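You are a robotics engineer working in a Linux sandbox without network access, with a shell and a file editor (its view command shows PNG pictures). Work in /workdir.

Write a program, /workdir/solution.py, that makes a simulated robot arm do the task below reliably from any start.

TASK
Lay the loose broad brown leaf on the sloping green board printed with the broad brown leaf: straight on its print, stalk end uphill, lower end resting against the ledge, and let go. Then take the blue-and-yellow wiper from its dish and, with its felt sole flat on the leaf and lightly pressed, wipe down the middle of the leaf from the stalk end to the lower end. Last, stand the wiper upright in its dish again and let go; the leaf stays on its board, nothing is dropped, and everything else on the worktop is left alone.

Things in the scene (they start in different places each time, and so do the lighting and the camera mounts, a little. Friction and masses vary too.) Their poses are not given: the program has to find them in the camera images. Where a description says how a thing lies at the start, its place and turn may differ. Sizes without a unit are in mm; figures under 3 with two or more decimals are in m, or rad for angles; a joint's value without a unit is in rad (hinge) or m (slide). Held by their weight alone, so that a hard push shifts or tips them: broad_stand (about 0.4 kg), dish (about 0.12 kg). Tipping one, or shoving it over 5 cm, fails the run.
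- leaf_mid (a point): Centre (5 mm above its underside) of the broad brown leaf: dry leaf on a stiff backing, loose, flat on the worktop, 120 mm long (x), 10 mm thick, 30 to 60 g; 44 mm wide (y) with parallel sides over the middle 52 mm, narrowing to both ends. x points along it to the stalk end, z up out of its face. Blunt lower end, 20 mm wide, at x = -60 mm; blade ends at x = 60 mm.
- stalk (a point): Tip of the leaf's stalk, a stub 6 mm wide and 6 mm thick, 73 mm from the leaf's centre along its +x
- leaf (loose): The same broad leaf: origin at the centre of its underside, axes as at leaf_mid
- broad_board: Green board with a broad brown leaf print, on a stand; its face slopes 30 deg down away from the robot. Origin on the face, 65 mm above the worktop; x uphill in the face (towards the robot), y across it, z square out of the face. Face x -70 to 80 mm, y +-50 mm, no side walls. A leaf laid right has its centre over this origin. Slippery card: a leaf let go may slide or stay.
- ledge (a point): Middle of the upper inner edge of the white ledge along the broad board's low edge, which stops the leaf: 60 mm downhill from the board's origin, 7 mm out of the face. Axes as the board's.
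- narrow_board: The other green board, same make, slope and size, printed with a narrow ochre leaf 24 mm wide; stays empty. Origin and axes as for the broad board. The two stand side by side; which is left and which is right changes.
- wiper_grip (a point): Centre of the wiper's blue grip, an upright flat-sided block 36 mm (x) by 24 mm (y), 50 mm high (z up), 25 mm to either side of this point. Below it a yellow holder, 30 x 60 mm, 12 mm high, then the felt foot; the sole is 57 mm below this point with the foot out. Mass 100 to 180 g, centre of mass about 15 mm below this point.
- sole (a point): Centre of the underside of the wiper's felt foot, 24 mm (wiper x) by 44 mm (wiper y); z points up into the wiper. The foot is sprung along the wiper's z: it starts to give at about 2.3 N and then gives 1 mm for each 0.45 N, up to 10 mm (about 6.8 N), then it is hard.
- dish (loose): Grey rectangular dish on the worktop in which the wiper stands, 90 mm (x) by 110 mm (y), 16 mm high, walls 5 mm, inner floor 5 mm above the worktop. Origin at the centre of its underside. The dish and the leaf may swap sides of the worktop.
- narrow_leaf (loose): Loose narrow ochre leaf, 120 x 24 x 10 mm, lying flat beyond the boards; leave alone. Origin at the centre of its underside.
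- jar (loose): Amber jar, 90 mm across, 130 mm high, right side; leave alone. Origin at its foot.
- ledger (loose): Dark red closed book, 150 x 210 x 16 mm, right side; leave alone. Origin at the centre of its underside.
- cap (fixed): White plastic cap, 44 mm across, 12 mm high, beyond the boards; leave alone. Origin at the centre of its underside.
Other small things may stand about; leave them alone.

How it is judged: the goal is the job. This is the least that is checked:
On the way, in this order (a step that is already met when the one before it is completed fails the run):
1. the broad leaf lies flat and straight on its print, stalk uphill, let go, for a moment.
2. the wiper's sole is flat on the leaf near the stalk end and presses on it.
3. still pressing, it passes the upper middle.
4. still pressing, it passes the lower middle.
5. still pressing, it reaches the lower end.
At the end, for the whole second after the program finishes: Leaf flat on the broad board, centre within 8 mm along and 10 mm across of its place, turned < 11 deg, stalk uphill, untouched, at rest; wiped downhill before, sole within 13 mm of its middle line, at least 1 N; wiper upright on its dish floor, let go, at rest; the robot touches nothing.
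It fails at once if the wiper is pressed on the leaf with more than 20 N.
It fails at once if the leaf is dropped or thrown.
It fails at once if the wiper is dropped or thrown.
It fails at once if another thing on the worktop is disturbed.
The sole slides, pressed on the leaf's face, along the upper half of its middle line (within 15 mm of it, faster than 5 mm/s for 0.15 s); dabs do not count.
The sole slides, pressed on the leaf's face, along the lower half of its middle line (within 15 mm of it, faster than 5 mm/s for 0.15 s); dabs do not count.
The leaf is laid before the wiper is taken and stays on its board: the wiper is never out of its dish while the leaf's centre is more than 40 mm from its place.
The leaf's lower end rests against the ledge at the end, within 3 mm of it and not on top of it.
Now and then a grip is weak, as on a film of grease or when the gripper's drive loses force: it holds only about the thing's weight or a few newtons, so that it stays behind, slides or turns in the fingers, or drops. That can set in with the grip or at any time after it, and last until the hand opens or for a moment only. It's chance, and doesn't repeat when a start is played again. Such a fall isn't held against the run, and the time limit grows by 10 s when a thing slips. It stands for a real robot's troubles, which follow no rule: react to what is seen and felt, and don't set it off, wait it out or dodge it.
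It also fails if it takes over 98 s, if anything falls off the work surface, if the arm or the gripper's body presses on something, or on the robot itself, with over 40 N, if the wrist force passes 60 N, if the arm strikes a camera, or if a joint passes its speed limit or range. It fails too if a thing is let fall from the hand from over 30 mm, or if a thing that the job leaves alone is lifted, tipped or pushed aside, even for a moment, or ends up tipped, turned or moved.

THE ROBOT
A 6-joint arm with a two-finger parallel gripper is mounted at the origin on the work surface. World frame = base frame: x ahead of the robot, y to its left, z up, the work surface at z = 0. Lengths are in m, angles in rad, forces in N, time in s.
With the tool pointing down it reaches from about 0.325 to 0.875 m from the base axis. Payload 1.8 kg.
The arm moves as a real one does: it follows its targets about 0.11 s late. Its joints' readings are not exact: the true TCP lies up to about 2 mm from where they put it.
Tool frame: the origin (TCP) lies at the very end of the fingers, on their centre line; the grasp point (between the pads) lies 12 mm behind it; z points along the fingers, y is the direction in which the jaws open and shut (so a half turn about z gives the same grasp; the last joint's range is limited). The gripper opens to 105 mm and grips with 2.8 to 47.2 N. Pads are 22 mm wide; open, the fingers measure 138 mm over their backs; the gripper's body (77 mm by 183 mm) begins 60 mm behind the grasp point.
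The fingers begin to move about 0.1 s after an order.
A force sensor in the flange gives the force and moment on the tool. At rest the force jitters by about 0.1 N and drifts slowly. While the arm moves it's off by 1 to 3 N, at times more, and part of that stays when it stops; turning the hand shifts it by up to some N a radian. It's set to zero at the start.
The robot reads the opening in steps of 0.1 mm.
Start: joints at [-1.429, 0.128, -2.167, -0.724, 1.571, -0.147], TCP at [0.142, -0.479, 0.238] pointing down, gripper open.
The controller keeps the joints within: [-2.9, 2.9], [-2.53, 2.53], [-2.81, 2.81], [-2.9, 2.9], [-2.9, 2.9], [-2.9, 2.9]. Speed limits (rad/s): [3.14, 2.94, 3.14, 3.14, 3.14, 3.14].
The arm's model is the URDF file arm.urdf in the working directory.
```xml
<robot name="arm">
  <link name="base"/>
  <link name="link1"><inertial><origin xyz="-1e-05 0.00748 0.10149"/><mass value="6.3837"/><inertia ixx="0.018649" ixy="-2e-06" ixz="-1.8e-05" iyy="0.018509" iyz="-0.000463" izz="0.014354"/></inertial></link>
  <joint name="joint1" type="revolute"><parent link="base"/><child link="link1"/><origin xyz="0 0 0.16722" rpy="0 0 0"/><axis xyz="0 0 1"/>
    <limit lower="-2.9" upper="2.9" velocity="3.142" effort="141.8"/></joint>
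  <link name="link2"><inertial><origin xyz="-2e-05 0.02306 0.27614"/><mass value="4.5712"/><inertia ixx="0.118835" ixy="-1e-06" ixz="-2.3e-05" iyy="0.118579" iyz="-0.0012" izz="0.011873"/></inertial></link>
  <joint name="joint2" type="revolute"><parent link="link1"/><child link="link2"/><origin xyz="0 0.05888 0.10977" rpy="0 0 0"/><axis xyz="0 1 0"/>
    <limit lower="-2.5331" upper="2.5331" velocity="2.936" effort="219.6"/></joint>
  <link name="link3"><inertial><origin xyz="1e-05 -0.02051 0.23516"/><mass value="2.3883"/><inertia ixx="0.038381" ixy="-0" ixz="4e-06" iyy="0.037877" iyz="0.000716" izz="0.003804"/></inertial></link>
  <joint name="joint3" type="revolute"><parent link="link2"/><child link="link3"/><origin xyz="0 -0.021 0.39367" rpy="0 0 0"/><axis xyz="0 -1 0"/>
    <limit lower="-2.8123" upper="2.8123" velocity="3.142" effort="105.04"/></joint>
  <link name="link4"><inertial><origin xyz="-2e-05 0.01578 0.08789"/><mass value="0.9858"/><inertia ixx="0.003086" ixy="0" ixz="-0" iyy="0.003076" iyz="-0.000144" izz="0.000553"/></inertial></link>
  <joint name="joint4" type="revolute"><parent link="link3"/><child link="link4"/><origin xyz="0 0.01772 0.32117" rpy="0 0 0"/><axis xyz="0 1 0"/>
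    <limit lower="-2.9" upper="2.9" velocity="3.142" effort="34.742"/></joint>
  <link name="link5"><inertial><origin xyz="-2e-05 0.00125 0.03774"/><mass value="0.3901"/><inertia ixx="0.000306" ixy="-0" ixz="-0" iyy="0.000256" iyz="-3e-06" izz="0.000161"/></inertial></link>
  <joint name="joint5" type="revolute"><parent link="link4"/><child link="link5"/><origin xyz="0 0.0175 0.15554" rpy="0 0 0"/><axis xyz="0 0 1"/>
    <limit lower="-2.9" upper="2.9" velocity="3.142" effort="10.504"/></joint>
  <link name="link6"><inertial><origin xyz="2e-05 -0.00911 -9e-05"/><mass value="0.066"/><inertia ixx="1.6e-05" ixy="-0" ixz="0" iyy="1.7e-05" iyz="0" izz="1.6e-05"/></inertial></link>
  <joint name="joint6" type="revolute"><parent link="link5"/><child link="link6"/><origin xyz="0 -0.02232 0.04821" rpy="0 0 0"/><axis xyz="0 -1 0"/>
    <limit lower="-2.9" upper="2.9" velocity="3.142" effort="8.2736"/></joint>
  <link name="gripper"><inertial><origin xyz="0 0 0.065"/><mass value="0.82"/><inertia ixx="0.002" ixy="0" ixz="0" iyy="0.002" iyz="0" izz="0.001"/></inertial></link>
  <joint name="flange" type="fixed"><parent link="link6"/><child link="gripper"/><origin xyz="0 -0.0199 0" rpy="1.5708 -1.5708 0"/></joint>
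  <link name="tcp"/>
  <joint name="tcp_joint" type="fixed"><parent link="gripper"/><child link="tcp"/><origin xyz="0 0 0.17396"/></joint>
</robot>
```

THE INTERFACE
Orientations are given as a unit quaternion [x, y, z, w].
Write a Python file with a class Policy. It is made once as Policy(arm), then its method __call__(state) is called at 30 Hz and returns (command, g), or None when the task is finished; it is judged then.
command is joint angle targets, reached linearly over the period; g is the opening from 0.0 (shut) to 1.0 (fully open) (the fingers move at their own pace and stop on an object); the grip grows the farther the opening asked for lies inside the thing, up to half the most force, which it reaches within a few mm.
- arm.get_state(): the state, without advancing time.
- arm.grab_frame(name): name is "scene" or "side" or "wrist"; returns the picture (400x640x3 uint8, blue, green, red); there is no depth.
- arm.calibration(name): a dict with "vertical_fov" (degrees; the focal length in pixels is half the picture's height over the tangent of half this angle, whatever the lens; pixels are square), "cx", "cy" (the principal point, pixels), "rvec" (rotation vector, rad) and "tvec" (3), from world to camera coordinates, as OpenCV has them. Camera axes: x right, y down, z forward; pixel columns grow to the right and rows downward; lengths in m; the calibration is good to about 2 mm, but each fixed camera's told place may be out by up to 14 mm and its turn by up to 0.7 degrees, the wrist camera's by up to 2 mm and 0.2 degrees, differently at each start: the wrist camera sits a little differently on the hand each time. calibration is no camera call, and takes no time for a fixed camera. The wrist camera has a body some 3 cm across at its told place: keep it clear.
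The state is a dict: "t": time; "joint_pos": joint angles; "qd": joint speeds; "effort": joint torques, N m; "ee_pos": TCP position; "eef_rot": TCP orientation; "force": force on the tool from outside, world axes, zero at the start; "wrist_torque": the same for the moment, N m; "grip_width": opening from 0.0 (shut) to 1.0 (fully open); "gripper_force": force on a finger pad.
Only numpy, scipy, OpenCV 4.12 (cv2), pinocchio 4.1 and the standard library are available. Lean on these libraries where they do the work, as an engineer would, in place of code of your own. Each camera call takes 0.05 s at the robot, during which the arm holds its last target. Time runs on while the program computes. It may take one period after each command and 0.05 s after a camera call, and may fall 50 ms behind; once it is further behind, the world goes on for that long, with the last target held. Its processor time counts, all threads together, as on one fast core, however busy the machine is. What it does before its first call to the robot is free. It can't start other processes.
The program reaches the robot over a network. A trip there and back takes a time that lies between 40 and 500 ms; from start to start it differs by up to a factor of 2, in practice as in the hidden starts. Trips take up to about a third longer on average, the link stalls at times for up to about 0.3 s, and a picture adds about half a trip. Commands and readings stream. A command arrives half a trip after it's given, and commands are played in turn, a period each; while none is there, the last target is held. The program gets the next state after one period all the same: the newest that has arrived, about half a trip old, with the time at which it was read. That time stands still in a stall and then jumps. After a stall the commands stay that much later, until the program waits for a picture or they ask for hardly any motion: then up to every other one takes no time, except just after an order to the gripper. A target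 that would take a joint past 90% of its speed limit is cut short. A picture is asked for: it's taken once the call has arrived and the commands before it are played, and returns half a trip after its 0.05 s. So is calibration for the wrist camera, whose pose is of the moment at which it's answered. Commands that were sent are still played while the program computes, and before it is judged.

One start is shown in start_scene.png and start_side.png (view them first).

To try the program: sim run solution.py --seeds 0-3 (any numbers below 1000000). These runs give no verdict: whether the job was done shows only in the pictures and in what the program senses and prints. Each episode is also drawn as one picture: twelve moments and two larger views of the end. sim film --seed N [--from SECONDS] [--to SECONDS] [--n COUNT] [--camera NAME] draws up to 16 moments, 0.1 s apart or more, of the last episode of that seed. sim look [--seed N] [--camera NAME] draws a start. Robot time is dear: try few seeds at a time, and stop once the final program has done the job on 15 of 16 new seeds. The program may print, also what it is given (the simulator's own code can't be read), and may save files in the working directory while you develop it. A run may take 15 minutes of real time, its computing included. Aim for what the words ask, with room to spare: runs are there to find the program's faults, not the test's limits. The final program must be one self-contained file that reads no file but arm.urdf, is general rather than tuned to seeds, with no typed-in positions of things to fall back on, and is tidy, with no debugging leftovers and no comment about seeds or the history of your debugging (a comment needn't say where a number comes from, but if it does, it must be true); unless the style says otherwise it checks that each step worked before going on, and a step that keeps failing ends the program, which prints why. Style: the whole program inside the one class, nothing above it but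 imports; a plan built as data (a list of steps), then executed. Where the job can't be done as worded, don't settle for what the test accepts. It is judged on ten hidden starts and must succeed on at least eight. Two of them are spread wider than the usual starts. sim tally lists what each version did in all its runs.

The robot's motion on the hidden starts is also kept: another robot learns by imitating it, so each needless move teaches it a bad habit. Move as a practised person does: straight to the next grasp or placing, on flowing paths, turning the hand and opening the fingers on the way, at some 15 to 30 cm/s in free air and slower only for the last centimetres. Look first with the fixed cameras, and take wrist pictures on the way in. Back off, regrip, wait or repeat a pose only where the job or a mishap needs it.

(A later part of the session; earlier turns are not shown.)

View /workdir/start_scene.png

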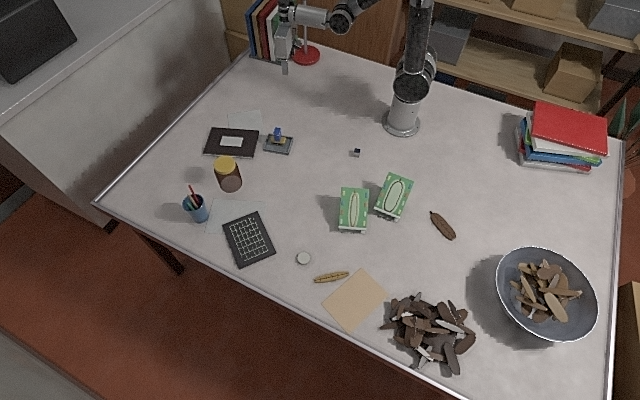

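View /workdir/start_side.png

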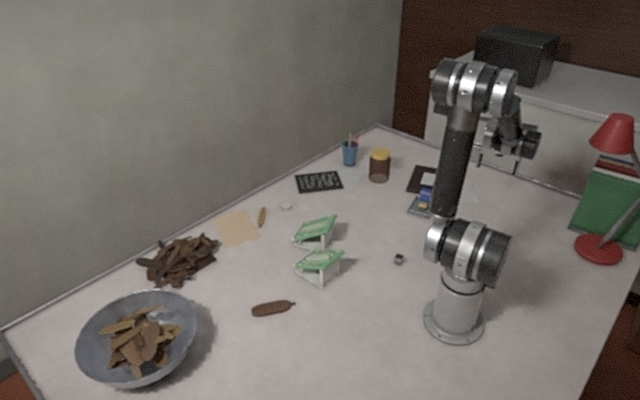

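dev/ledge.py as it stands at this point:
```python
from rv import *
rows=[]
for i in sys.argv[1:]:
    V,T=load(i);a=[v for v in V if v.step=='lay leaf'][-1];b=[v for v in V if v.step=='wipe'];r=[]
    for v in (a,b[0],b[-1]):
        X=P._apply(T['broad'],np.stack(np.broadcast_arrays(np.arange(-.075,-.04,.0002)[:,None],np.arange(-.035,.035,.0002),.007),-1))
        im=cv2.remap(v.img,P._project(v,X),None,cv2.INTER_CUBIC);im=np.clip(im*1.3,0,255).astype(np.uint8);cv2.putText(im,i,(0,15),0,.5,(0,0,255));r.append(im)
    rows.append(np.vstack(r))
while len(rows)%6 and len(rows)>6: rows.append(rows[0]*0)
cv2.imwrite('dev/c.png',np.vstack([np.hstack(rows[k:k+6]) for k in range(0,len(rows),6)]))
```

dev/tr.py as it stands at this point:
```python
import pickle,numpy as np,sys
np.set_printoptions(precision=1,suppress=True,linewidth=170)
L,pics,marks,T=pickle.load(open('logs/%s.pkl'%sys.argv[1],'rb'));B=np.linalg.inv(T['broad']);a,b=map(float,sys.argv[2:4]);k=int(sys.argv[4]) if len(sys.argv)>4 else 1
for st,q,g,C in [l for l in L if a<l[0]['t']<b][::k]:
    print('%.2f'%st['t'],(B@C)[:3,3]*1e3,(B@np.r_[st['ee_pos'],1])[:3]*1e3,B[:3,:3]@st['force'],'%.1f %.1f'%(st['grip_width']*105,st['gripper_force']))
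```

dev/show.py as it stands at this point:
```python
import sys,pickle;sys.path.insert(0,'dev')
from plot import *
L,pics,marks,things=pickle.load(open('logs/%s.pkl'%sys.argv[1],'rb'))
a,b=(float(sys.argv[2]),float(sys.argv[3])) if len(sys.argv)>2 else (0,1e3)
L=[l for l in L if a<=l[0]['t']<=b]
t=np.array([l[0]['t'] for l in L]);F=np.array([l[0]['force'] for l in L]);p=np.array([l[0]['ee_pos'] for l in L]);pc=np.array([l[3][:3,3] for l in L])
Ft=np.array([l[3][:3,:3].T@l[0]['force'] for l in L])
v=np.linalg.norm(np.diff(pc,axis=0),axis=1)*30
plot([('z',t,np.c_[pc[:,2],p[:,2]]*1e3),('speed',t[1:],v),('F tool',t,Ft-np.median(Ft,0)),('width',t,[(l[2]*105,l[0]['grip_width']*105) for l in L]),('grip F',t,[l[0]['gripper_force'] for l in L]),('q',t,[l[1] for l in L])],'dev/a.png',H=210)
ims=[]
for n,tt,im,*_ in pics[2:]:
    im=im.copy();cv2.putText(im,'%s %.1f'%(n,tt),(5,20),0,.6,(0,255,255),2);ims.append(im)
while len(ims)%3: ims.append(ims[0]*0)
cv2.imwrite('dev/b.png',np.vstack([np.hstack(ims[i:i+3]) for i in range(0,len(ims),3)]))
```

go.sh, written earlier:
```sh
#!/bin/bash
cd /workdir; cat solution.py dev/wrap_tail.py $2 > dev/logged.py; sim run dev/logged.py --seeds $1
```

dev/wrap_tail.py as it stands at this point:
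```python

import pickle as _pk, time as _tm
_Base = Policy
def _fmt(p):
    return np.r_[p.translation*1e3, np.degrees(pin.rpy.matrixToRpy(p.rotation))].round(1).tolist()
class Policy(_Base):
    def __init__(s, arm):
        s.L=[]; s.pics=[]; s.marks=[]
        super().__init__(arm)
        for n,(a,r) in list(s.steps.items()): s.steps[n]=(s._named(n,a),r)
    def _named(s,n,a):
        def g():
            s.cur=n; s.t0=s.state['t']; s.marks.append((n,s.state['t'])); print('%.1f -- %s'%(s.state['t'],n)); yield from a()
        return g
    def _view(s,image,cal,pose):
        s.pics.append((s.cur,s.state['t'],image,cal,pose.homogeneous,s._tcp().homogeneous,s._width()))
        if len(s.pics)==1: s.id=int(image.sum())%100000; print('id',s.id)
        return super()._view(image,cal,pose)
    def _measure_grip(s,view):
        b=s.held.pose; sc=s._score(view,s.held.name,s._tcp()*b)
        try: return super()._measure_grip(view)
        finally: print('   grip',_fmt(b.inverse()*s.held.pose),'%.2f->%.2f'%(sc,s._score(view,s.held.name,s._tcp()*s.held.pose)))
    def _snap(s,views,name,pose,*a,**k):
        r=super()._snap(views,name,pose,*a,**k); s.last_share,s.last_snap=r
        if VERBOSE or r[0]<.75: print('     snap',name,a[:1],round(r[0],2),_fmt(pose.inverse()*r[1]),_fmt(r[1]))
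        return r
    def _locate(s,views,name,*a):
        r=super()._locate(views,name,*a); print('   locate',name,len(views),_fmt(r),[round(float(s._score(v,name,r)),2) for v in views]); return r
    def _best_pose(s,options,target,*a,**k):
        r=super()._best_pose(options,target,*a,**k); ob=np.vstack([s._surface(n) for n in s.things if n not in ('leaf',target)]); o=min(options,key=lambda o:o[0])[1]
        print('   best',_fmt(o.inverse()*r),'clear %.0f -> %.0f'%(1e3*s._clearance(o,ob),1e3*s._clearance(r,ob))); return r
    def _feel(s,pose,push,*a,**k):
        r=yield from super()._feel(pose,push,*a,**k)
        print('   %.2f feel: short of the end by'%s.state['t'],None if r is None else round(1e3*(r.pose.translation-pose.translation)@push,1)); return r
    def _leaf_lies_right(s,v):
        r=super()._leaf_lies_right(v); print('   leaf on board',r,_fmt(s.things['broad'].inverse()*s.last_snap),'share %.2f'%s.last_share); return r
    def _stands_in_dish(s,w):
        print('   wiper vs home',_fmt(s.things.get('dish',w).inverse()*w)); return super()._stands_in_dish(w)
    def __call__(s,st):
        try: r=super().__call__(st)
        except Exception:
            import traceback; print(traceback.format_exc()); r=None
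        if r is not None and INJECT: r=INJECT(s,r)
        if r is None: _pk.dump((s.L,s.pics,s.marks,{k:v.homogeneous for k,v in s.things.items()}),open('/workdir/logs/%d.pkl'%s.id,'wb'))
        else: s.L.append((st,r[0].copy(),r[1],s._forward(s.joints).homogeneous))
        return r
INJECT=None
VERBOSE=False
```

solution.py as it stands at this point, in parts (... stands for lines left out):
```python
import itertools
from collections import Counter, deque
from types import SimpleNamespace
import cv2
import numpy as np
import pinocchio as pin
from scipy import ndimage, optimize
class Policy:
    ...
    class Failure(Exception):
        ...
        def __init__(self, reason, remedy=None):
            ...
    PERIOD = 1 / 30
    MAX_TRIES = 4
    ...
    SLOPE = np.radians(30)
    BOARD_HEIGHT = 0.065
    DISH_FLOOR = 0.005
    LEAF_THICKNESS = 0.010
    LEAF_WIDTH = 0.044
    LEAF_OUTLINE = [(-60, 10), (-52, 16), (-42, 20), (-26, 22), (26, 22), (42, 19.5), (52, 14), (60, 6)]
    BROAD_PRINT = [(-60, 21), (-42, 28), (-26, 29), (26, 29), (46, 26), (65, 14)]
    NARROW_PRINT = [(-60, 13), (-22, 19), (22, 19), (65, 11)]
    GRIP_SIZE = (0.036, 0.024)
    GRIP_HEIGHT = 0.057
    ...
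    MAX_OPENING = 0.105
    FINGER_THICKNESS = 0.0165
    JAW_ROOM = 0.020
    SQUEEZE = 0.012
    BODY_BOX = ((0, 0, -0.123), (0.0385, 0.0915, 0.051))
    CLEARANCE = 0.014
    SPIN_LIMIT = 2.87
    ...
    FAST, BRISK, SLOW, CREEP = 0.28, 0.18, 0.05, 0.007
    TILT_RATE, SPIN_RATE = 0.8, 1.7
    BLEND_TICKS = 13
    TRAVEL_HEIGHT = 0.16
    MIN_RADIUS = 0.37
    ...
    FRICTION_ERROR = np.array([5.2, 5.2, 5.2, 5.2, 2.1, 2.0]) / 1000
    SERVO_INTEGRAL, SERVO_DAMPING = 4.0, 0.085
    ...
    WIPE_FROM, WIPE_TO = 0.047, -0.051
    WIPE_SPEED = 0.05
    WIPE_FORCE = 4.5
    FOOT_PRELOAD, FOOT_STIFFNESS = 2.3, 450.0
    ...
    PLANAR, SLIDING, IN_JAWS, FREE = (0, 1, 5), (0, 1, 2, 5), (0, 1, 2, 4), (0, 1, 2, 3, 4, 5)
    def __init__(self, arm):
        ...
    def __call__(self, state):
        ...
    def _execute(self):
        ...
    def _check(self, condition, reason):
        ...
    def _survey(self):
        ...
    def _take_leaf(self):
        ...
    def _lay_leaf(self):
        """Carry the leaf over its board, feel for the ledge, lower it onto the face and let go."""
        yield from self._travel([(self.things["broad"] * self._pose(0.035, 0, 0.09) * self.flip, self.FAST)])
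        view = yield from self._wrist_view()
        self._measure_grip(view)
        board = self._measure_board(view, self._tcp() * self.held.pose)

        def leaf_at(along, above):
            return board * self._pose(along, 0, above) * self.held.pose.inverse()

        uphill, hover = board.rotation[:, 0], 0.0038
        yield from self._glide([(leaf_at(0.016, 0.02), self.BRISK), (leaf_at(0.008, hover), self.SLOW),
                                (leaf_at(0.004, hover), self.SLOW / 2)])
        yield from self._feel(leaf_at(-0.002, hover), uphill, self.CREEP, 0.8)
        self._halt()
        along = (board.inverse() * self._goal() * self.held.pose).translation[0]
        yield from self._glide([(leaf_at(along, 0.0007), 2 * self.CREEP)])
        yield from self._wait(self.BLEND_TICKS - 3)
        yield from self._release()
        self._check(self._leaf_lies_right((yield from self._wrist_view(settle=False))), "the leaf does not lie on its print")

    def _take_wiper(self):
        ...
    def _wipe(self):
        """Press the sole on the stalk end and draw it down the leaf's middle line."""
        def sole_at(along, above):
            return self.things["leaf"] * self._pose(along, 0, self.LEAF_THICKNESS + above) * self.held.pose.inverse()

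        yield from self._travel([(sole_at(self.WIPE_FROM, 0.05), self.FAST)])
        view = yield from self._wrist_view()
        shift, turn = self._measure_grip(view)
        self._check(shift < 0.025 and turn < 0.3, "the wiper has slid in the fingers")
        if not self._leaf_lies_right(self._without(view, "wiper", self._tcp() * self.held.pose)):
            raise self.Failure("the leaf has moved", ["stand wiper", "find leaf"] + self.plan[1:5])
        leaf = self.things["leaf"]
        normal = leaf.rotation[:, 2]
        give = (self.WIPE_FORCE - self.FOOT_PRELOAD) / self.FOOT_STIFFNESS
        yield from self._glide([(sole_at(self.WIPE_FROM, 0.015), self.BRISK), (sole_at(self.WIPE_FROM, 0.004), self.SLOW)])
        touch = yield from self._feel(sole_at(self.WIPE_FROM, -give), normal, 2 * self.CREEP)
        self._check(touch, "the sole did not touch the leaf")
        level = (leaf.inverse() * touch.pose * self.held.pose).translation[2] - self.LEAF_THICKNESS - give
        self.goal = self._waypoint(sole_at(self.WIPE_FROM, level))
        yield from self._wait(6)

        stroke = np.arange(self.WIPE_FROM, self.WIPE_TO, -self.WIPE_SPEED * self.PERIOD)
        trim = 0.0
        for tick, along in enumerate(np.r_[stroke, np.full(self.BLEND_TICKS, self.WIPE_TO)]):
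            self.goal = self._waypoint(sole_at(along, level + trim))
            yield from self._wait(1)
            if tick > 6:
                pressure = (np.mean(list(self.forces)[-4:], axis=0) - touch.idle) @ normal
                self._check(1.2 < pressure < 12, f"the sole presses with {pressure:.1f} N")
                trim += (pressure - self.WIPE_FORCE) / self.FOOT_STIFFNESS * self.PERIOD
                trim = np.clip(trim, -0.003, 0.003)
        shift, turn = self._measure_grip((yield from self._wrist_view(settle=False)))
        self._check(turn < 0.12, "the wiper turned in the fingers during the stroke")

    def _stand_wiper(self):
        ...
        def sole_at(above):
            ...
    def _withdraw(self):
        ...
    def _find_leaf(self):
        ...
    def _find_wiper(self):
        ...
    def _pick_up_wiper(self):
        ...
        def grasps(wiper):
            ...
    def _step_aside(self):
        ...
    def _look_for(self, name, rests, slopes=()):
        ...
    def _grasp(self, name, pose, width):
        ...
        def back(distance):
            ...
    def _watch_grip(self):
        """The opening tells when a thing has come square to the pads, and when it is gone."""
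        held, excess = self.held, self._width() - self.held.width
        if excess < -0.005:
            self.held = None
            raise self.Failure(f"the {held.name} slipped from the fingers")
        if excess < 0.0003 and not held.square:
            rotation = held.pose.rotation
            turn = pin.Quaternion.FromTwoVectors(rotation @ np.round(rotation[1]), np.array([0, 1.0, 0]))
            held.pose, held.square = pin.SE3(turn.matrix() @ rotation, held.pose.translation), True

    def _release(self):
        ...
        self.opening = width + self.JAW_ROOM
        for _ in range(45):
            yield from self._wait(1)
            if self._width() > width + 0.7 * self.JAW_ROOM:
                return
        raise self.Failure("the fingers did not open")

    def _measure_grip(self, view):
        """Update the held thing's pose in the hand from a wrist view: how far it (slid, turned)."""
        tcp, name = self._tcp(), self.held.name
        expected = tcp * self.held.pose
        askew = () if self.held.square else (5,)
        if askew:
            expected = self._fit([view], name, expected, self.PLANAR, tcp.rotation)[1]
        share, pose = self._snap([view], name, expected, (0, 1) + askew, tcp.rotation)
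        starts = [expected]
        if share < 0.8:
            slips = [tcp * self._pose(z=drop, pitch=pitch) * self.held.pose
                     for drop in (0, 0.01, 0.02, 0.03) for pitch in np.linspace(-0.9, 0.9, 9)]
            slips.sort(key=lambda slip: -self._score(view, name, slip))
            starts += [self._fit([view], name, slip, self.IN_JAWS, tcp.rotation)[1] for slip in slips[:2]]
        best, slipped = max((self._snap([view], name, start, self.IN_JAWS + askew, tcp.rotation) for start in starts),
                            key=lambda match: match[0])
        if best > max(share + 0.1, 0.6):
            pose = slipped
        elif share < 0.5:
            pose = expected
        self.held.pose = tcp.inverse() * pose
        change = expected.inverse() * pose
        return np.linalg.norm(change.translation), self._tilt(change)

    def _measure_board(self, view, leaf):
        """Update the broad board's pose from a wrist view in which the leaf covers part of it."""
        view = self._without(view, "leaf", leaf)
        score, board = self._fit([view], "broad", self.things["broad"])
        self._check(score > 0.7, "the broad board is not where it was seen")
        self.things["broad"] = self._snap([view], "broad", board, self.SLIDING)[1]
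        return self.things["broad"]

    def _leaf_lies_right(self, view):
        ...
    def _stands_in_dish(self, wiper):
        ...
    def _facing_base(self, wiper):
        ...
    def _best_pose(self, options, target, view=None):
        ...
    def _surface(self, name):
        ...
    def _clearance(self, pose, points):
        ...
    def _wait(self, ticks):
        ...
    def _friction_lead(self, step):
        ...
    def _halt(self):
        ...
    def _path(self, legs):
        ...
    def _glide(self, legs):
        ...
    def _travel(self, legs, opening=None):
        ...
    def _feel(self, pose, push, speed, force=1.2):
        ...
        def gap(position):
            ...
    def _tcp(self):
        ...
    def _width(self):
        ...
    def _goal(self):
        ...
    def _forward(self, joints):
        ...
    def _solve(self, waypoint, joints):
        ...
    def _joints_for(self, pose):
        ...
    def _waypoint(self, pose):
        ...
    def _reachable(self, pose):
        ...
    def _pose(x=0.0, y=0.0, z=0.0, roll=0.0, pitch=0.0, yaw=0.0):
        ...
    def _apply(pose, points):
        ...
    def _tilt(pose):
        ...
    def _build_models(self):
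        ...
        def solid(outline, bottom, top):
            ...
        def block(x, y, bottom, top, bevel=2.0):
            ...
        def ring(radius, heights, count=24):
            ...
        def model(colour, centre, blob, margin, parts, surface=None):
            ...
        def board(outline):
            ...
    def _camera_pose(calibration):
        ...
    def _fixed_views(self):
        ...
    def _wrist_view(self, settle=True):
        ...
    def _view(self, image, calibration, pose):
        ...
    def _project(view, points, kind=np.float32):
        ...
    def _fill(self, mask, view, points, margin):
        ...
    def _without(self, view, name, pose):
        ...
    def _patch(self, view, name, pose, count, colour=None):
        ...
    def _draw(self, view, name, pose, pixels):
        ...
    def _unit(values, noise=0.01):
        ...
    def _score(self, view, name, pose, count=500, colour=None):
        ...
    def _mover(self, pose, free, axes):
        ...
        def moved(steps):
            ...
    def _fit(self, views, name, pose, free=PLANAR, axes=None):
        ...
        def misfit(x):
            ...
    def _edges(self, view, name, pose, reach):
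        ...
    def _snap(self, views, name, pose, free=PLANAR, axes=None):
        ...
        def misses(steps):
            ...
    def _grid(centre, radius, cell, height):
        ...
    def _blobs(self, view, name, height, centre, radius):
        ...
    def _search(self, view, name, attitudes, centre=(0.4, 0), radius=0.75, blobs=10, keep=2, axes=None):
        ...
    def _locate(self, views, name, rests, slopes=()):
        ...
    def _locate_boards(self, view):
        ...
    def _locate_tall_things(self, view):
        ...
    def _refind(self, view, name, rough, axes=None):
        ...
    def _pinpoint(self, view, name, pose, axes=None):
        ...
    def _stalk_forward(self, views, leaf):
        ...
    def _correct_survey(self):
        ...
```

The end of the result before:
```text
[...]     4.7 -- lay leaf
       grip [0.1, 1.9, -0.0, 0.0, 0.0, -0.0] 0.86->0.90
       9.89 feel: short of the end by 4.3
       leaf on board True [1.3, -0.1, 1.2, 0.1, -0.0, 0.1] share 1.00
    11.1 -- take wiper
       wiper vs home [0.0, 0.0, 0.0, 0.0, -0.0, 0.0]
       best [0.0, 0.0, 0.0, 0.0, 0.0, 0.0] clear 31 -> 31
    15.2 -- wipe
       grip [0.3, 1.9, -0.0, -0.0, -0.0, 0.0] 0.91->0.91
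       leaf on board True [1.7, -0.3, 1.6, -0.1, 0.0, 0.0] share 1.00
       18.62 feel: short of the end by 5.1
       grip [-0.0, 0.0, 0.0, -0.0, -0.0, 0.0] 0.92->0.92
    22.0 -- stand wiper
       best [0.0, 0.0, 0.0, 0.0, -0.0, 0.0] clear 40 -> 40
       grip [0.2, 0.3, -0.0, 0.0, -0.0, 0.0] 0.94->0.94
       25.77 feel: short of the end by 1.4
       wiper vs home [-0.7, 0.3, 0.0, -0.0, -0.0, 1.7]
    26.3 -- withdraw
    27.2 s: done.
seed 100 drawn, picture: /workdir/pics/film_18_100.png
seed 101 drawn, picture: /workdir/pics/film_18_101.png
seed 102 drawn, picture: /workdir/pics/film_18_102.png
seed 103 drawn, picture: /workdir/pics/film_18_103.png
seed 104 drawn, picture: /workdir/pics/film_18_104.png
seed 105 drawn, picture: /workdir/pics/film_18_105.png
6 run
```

```bash
cd /workdir; python3 dev/ledge.py 30876 17352 74393 29834 41548 98873; python3 dev/tr.py 41548 9.6 11.2 2;echo; python3 dev/tr.py 98873 9.3 11.1 2; echo; python3 dev/tr.py 30876 11 12.7 2; python3 dev/show.py 30876
```

View /workdir/dev/c.png

View /workdir/dev/b.png

```text
9.61 [5.9 1.6 4.5] [10.6  1.8  9.3] [ 1.4 -2.2 -1.8] 43.5 23.6
9.69 [5.  1.6 4.5] [8.8 1.8 7. ] [ 1.1 -2.6 -1.5] 43.5 23.6
9.76 [4.4 1.6 4.5] [7.7 1.8 5.1] [ 0.9 -2.2 -1.2] 43.5 23.6
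9.82 [4.  1.6 4.5] [7.1 1.8 3.5] [ 0.9 -2.  -1.8] 43.5 23.6
9.89 [3.5 1.6 4.5] [5.8 1.7 3.8] [ 0.9 -1.9 -1.4] 43.5 23.6
9.96 [3.  1.6 4.5] [4.7 1.6 4.4] [ 1.3 -1.9 -1.3] 43.5 23.6
10.03 [2.6 1.6 4.5] [4.1 1.5 4.7] [ 1.4 -2.  -1.7] 43.5 23.6
10.09 [2.1 1.6 4.5] [3.7 1.5 4.8] [ 1.4 -2.1 -1.7] 43.5 23.6
10.16 [1.9 1.6 4.5] [3.3 1.4 4.6] [ 2.6 -1.9 -1. ] 43.5 23.6
10.21 [1.9 1.6 4.4] [3.  1.4 4.6] [ 2.6 -2.1 -1.7] 43.5 23.6
10.29 [1.9 1.6 4.2] [2.5 1.4 4.4] [ 2.3 -2.4 -1. ] 43.5 23.6
10.36 [1.9 1.6 3.7] [2.1 1.6 4.3] [ 2.1 -2.4 -1.3] 43.5 23.6
10.43 [1.9 1.6 3.1] [2.  2.  4.2] [ 1.8 -2.3 -1. ] 43.5 23.6
10.49 [1.9 1.6 2.4] [1.9 2.1 4.1] [ 2.2 -2.3 -1.4] 43.5 23.6
10.54 [1.9 1.6 1.8] [1.9 2.1 4.1] [ 2.4 -2.4 -1.5] 43.5 23.6
10.62 [1.9 1.6 1.5] [1.1 1.9 4.6] [ 1.4 -1.8 -0.7] 43.5 23.6
10.69 [1.9 1.6 1.4] [0.8 1.9 4.5] [11.3 -2.  10.8] 43.5 23.6
10.75 [1.9 1.6 1.4] [0.7 1.8 4.6] [11.8 -2.   9.9] 43.5 23.6
10.82 [1.9 1.6 1.4] [0.6 1.8 4.7] [10.8 -2.2  9.4] 43.5 23.6
10.89 [1.9 1.6 1.4] [0.6 1.8 4.7] [10.8 -2.3  9.1] 43.5 23.6
10.96 [1.9 1.6 1.4] [0.7 1.9 4.2] [ 1.7 -2.2 -2.4] 46.6 0.0
11.03 [1.9 1.6 1.4] [0.6 1.9 3.7] [ 1.4 -2.7 -1.5] 56.7 0.0

9.33 [ 8.1 -2.1  3.6] [13.9 -4.4  9.5] [1.4 2.5 0.3] 43.5 23.6
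9.40 [ 7.  -2.1  3.5] [12.3 -3.6  7.4] [1.3 2.4 0.6] 43.5 23.6
9.47 [ 6.3 -2.1  3.5] [10.6 -3.   5.8] [1.  1.9 0.6] 43.5 23.6
9.53 [ 5.8 -2.1  3.5] [ 9.6 -2.5  3.7] [0.9 2.5 0.8] 43.5 23.6
9.60 [ 5.3 -2.1  3.5] [ 8.6 -2.3  2.5] [1.6 2.6 0. ] 43.5 23.6
9.66 [ 4.8 -2.1  3.5] [ 7.3 -2.2  3. ] [ 1.4  2.8 -0.1] 43.5 23.6
9.72 [ 4.4 -2.1  3.5] [ 6.2 -2.2  3.6] [1.9 2.6 0.4] 43.5 23.6
9.80 [ 3.9 -2.1  3.5] [ 5.4 -2.1  3.9] [3.1 2.5 0.6] 43.5 23.6
9.86 [ 3.5 -2.1  3.5] [ 5.2 -2.1  3.9] [2.8 2.4 0.4] 43.5 23.6
9.93 [ 3.5 -2.1  3.5] [ 5.1 -2.1  3.7] [ 2.9  2.8 -0.1] 43.5 23.6
10.00 [ 3.5 -2.1  3.4] [ 4.5 -2.2  3.6] [2.7 2.8 0.4] 43.5 23.6
10.06 [ 3.5 -2.1  3.1] [ 4.  -2.2  3.6] [2.9 2.2 0.5] 43.5 23.6
10.11 [ 3.5 -2.1  2.5] [ 3.7 -2.1  3.6] [2.6 2.5 0.3] 43.5 23.6
10.19 [ 3.5 -2.1  1.8] [ 3.5 -2.1  3.2] [3.1 2.7 0.3] 43.5 23.6
10.27 [ 3.5 -2.1  1.1] [ 3.5 -2.1  3.2] [2.9 2.6 0.5] 43.5 23.6
10.32 [ 3.5 -2.1  0.7] [ 3.5 -2.1  3.2] [2.7 2.5 0.6] 43.5 23.6
10.40 [ 3.5 -2.1  0.5] [ 3.2 -2.1  3.4] [2.6 2.2 0.4] 43.5 23.6
10.43 [ 3.5 -2.1  0.4] [ 3.  -2.2  3.2] [5.6 2.1 5.5] 43.5 23.6
10.53 [ 3.5 -2.1  0.4] [ 2.7 -2.2  3.2] [11.8  3.  11.5] 43.5 23.6
10.60 [ 3.5 -2.1  0.4] [ 2.7 -2.2  3.2] [10.9  2.5 11.3] 43.5 23.6
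10.67 [ 3.5 -2.1  0.4] [ 2.7 -2.2  3.2] [10.9  3.  11. ] 43.5 23.6
10.72 [ 3.5 -2.1  0.4] [ 2.7 -2.2  3.2] [11.   2.4 11.1] 43.5 23.6
10.80 [ 3.5 -2.1  0.4] [ 2.8 -2.2  2.7] [1.6 2.1 0.9] 48.8 0.0
10.87 [ 3.5 -2.1  0.5] [ 2.7 -2.1  2.3] [1.6 2.3 0.9] 58.8 0.0

11.03 [6.2 0.3 4.3] [10.8  0.7  8. ] [-2.7 -3.8 -0.4] 44.0 23.1
11.10 [5.5 0.3 4.3] [9.2 0.7 6. ] [-2.8 -3.6 -0.1] 44.0 23.1
11.16 [5.  0.3 4.3] [8.5 0.7 4.1] [-2.9 -4.2 -0.7] 44.0 23.1
11.23 [4.5 0.3 4.3] [7.2 0.7 3.4] [-2.7 -3.8 -0.9] 44.0 23.1
11.30 [4.  0.3 4.3] [5.8 0.7 4.1] [-2.8 -3.9 -0.7] 44.0 23.1
11.36 [3.6 0.3 4.3] [5.  0.6 4.5] [-3.  -3.9 -0.7] 44.0 23.1
11.43 [3.1 0.3 4.3] [4.5 0.6 4.7] [-2.5 -3.5 -0.5] 44.0 23.1
11.50 [2.7 0.3 4.3] [4.2 0.6 4.7] [-2.1 -3.9 -0.1] 44.0 23.1
11.57 [2.4 0.3 4.3] [4.  0.6 4.4] [-1.6 -4.1 -0.4] 44.0 23.1
11.62 [2.4 0.3 4.2] [3.7 0.6 4.3] [-1.5 -3.8 -0.5] 44.0 23.1
11.70 [2.4 0.3 4. ] [3.  0.6 4.3] [-1.9 -4.1 -0.9] 44.0 23.1
11.76 [2.4 0.3 3.6] [2.6 0.6 4.2] [-1.7 -3.9 -0.5] 44.0 23.1
11.82 [2.4 0.3 2.9] [2.5 0.6 4. ] [-1.5 -3.7 -0.8] 44.0 23.1
11.90 [2.4 0.3 2.2] [2.5 0.6 3.9] [-1.9 -3.8 -0.9] 44.0 23.1
11.96 [2.4 0.3 1.6] [2.5 0.6 3.9] [-1.7 -3.7 -0.5] 44.0 23.1
12.01 [2.4 0.3 1.3] [2.3 0.6 4.1] [-1.5 -4.  -1.1] 44.0 23.1
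12.10 [2.4 0.3 1.2] [1.8 0.6 4. ] [ 1.8 -3.   5. ] 44.0 23.1
12.16 [2.4 0.3 1.2] [1.6 0.6 3.9] [ 6.1 -2.8  9.7] 44.0 23.1
12.23 [2.4 0.3 1.2] [1.6 0.6 3.9] [ 6.3 -2.7  9.8] 44.0 23.1
12.30 [2.4 0.3 1.2] [1.6 0.6 3.9] [ 6.5 -2.8  9.4] 44.0 23.1
12.36 [2.4 0.3 1.2] [1.7 0.6 3.5] [-3.2 -3.5 -1.2] 45.4 0.0
12.43 [2.4 0.3 1.2] [1.6 0.7 3. ] [-2.6 -3.9 -1. ] 55.8 0.0
```

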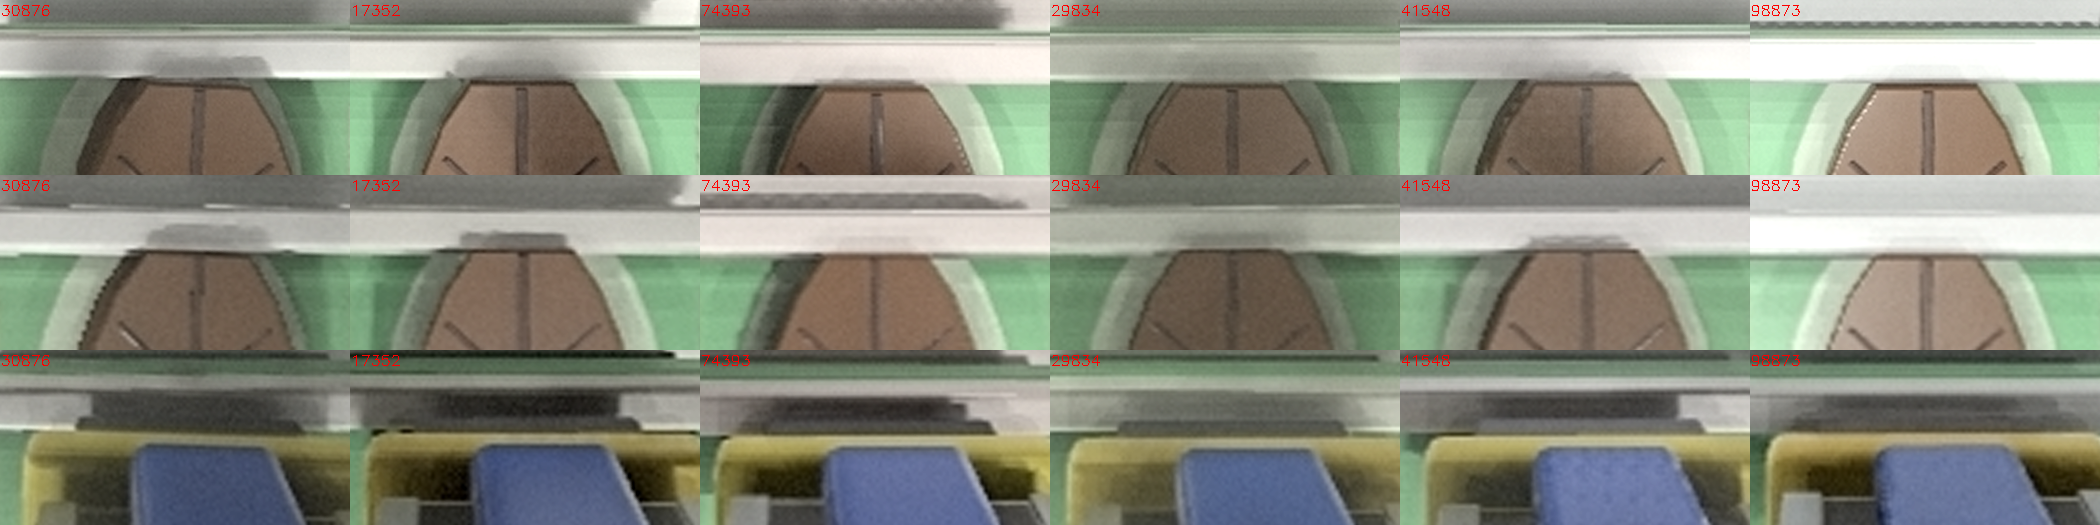

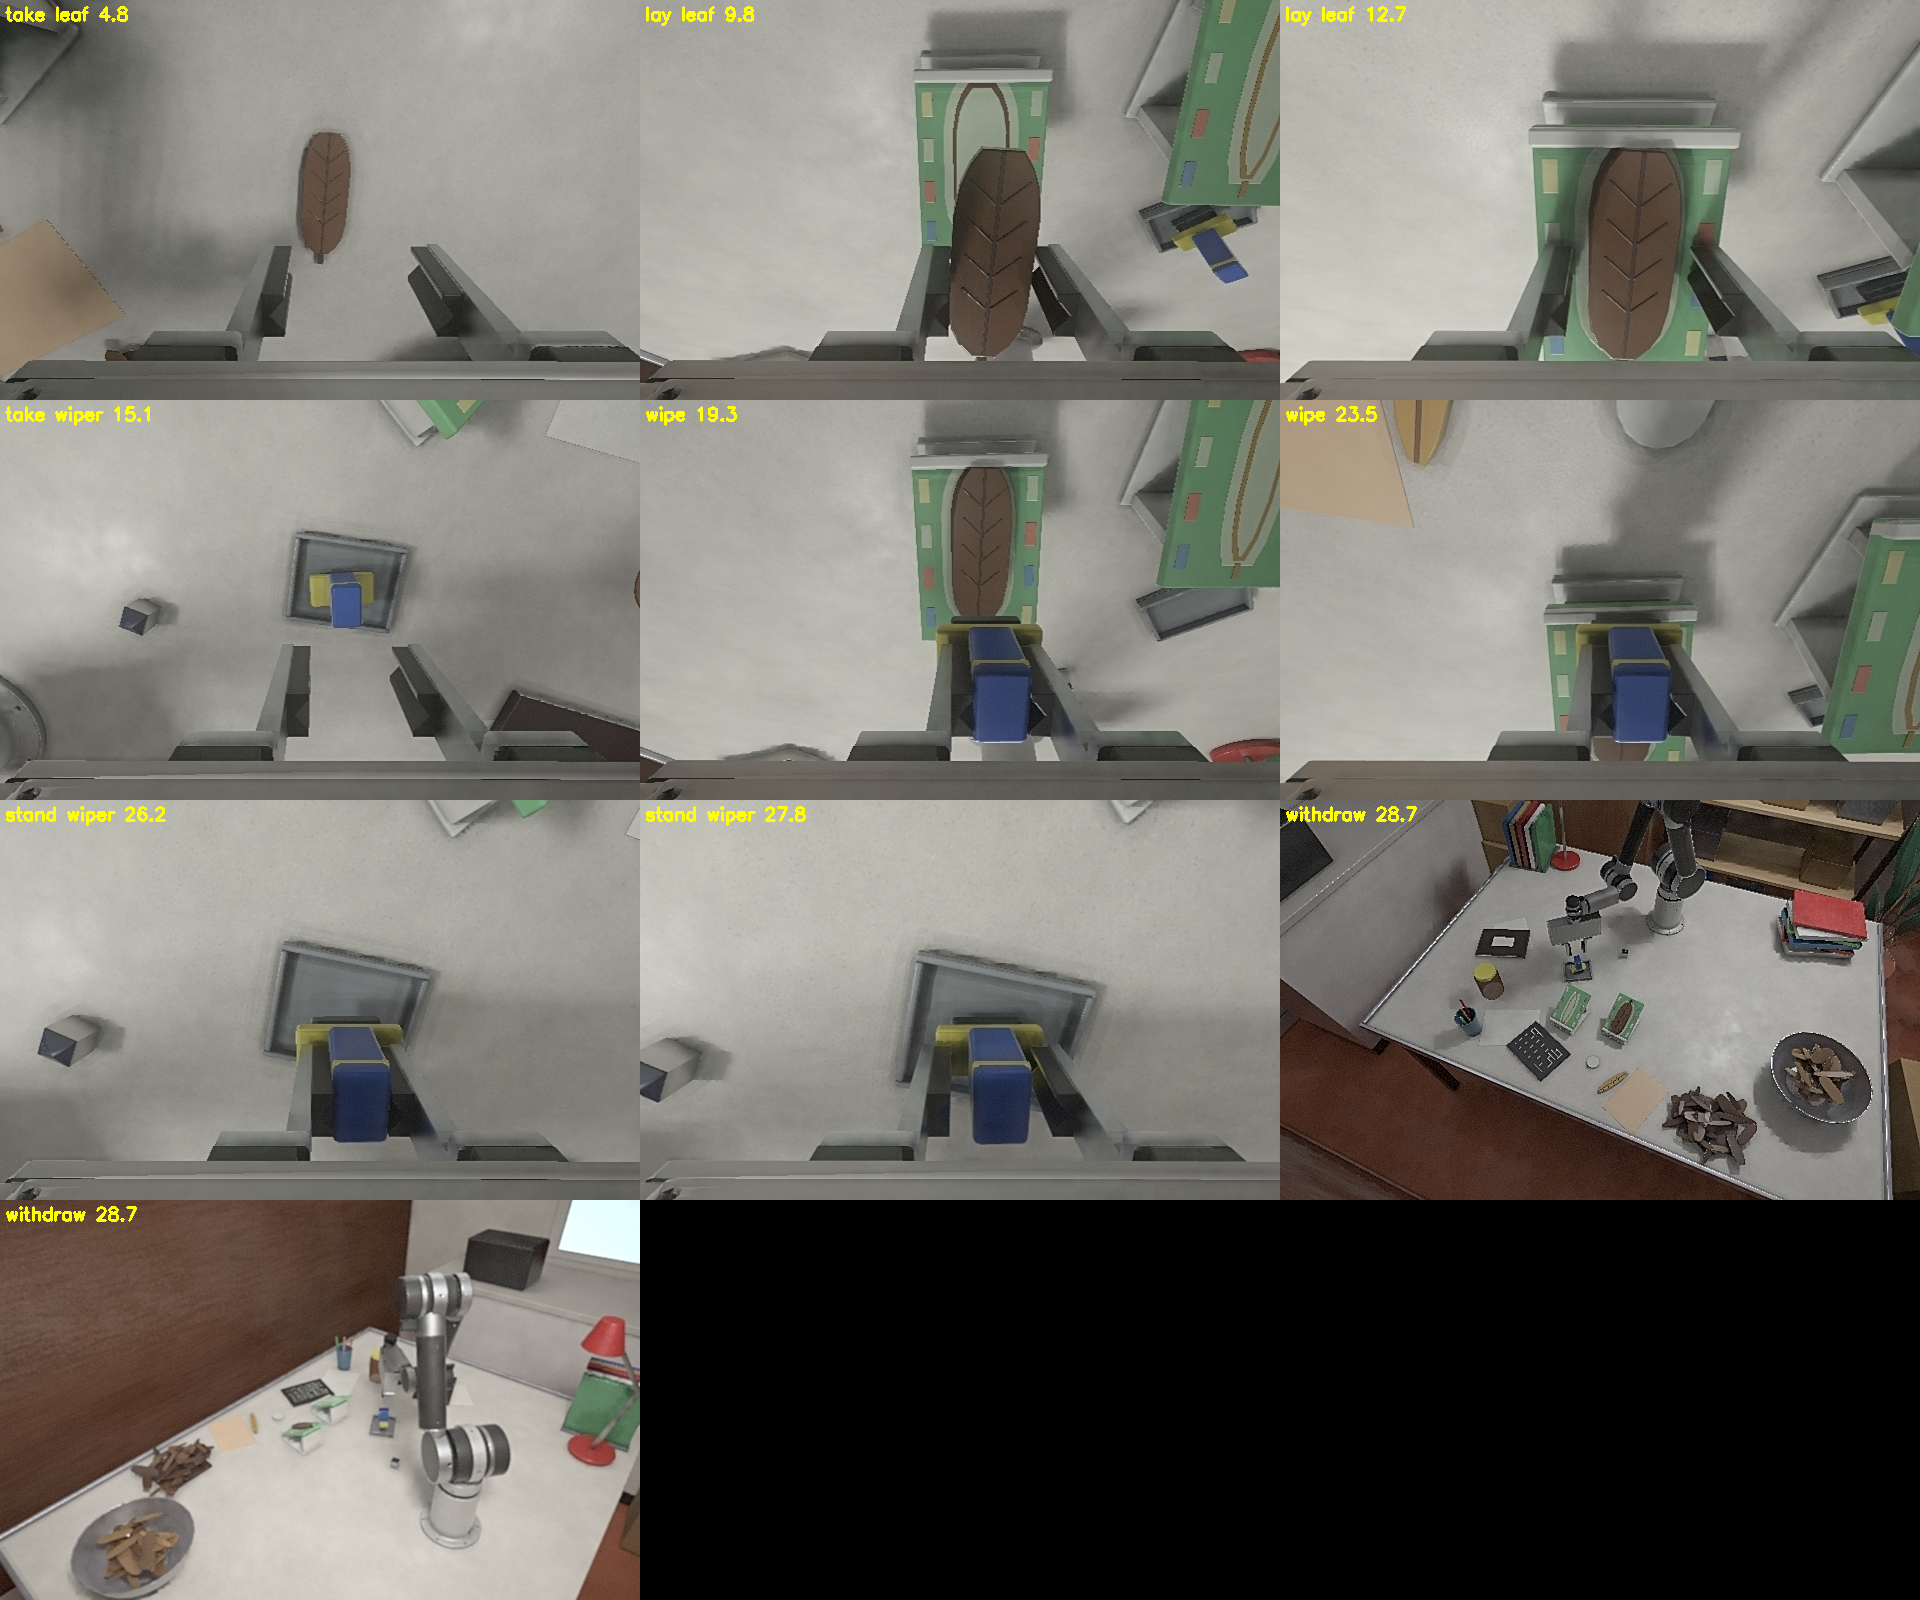

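```bash
cd /workdir; python3 - <<'E'
s=open('solution.py').read()
def rep(a,b,n=1):
    global s
    assert s.count(a)>=1,a
    s=s.replace(a,b)
a=s.index("    def _measure_grip"); b=s.index("    def _measure_board")
s=s[:a]+'''    def _measure_grip(self, view, free=(0, 1)):
        """Update the held thing's pose in the hand from a wrist view: how far it (slid, turned).

        Along the free axes the picture is always believed, in depth and pitch only where it shows a clear slip.
        """
        tcp, name = self._tcp(), self.held.name
        expected = tcp * self.held.pose
        share, pose = self._snap([view], name, expected, free, tcp.rotation)
        starts, loose = [pose], sorted({*free, *self.IN_JAWS})
        if share < 0.8:
            slips = [tcp * self._pose(z=drop, pitch=pitch) * self.held.pose
                     for drop in (0, 0.01, 0.02, 0.03) for pitch in np.linspace(-0.9, 0.9, 9)]
            slips.sort(key=lambda slip: -self._score(view, name, slip))
            starts += [self._fit([view], name, slip, loose, tcp.rotation)[1] for slip in slips[:2]]
        best, slipped = max((self._snap([view], name, start, loose, tcp.rotation) for start in starts),
                            key=lambda match: match[0])
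        slip = pose.inverse() * slipped
        if best > max(share, 0.6) and (self._tilt(slip) > 0.06 or np.linalg.norm(slip.translation) > 0.0045):
            pose = slipped
        elif share < 0.5:
            pose = expected
        self.held.pose = tcp.inverse() * pose
        change = expected.inverse() * pose
        return np.linalg.norm(change.translation), self._tilt(change)

'''+s[b:]
rep("        self._measure_grip(view)\n        board =","        self._measure_grip(view, self.SLIDING)\n        board =")
rep("if excess < 0.0003 and","if excess < -0.0001 and")
rep("board.rotation[:, 0], 0.0038","board.rotation[:, 0], 0.0036")
rep("leaf_at(along, 0.0007), 2 * self.CREEP","leaf_at(along, 0.002), self.CREEP")
rep("        yield from self._wait(self.BLEND_TICKS - 3)\n","        yield from self._wait(self.BLEND_TICKS - 4)\n")
open('solution.py','w').write(s)
t=open('dev/wrap_tail.py').read()
t=t.replace("def _measure_grip(s,view):","def _measure_grip(s,view,*a):").replace("super()._measure_grip(view)","super()._measure_grip(view,*a)")
open('dev/wrap_tail.py','w').write(t)
E
cat > dev/inj.sh <<'E'
#!/bin/bash
# seed step delay [ticks]
cat > /workdir/dev/inj_tail.py <<F

def INJECT(s,r):
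    if s.cur=="$2" and not hasattr(s,'inj') and s.state['t']-s.t0>$3 and s.held: s.inj=${4:-6}; s.injw=s._width()+0.004; print('   INJECT at %.1f'%s.state['t'])
    if getattr(s,'inj',0)>0:
        s.inj-=1; return r[0],s.injw/.105
    return r
F
/workdir/dev/go.sh $1 /workdir/dev/inj_tail.py
E
chmod +x dev/inj.sh; dev/inj.sh 101 "lay leaf" 1.3; dev/inj.sh 102 "wipe" 1.2
```

```text
seed 101: ran (37.35 s, 0.82 s of it while the program computed)
  peaks (forces smoothed over 0.04 s; joint_speed as a share of its limit): {'wrist_N': 3.49, 'joint_speed': 0.53}
  printed:
    0.0 -- survey
    id 17352
       locate leaf 2 [363.0, -401.5, 0.0, 0.0, -0.0, 61.8] [0.95, 0.68]
       locate wiper 2 [391.0, 376.2, 5.0, 0.0, 0.0, -6.7] [0.94, 0.78]
    0.1 -- take leaf
       best [0.0, 0.0, 0.0, 0.0, -0.0, 0.0] clear 172 -> 172
    4.4 -- lay leaf
       INJECT at 5.7
    6.3 s: 'lay leaf' failed: the leaf slipped from the fingers
    6.3 -- find leaf
       locate leaf 2 [509.4, -270.5, 0.0, 0.0, -0.0, 120.2] [0.69, 0.93]
    7.9 -- take leaf
       best [13.0, 0.0, -1.4, 0.0, -8.0, 12.0] clear -15 -> 13
    12.2 -- lay leaf
       grip [0.6, -0.0, -0.3, 0.1, -0.0, -0.9] 0.87->0.89
       15.92 feel: short of the end by 3.5
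       leaf on board True [4.5, 0.4, -1.5, 0.1, -0.0, -0.1] share 0.95
    16.9 -- take wiper
       wiper vs home [0.0, 0.0, 0.0, 0.0, -0.0, 0.0]
       best [0.0, 0.0, -0.0, 0.0, 0.0, 0.0] clear 31 -> 31
    21.9 -- wipe
       grip [0.4, -0.7, -0.0, 0.0, 0.0, 0.0] 0.92->0.94
       leaf on board True [1.8, 1.1, -0.8, -0.0, 0.0, 0.1] share 0.99
       26.43 feel: short of the end by 5.0
       grip [0.0, -0.1, -0.0, 0.0, 0.0, 0.0] 0.95->0.94
    29.6 -- stand wiper
       best [0.0, 0.0, -0.0, 0.0, 0.0, 0.0] clear 42 -> 42
       grip [0.1, 0.1, -0.0, 0.0, 0.0, 0.0] 0.93->0.95
       34.36 feel: short of the end by 1.4
       wiper vs home [-0.4, -0.2, 0.0, -0.0, 0.0, 1.4]
    34.8 -- withdraw
    35.7 s: done.
seed 101 drawn, picture: /workdir/pics/film_19_101.png
1 run
seed 102: stopped at 20.67 s: the arm or the gripper's body pressed on something with over 40 N (arm forearm on table_c0) (20.67 s, 0.74 s of it while the program computed)
  peaks (forces smoothed over 0.04 s; joint_speed as a share of its limit): {'wrist_N': 3.8, 'joint_speed': 0.42}
  printed:
    0.0 -- survey
    id 74393
       locate leaf 2 [416.1, -355.9, 0.0, 0.0, -0.0, 136.2] [0.96, 0.31]
       locate wiper 2 [484.8, 410.4, 5.0, 0.0, -0.0, 145.1] [0.93, 0.19]
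    0.1 -- take leaf
       best [0.0, 0.0, 0.0, 0.0, -0.0, 0.0] clear 74 -> 74
    4.4 -- lay leaf
       grip [2.8, -0.5, -2.7, -0.0, -0.0, -0.2] 0.90->0.92
       9.60 feel: short of the end by 3.5
       leaf on board True [1.1, -0.4, 1.4, -0.0, 0.0, -0.1] share 1.00
    10.6 -- take wiper
       wiper vs home [0.0, 0.0, 0.0, 0.0, -0.0, 0.0]
       best [0.0, 0.0, 0.0, 0.0, 0.0, 0.0] clear 29 -> 29
    14.5 -- wipe
       INJECT at 15.7
    16.3 s: 'wipe' failed: the wiper slipped from the fingers
    16.3 -- find wiper
       locate wiper 1 [806.7, 316.9, 18.0, 0.0, 90.0, -169.8] [0.92]
    17.8 -- pick up wiper
       wiper vs home [-306.5, -98.5, 13.0, 0.0, 90.0, 44.3]
       best [0.0, 0.0, 0.0, 0.0, -0.0, 0.0] clear 93 -> 93
         snap wiper () 0.71 [0.0, 2.3, 0.8, 2.2, 0.0, 0.0] [809.8, 307.2, 18.0, 0.0, 90.0, -174.1]
       best [0.0, 0.0, -7.0, -0.0, -0.0, 0.0] clear 53 -> 53
seed 102 drawn, picture: /workdir/pics/film_20_102.png
1 run
```

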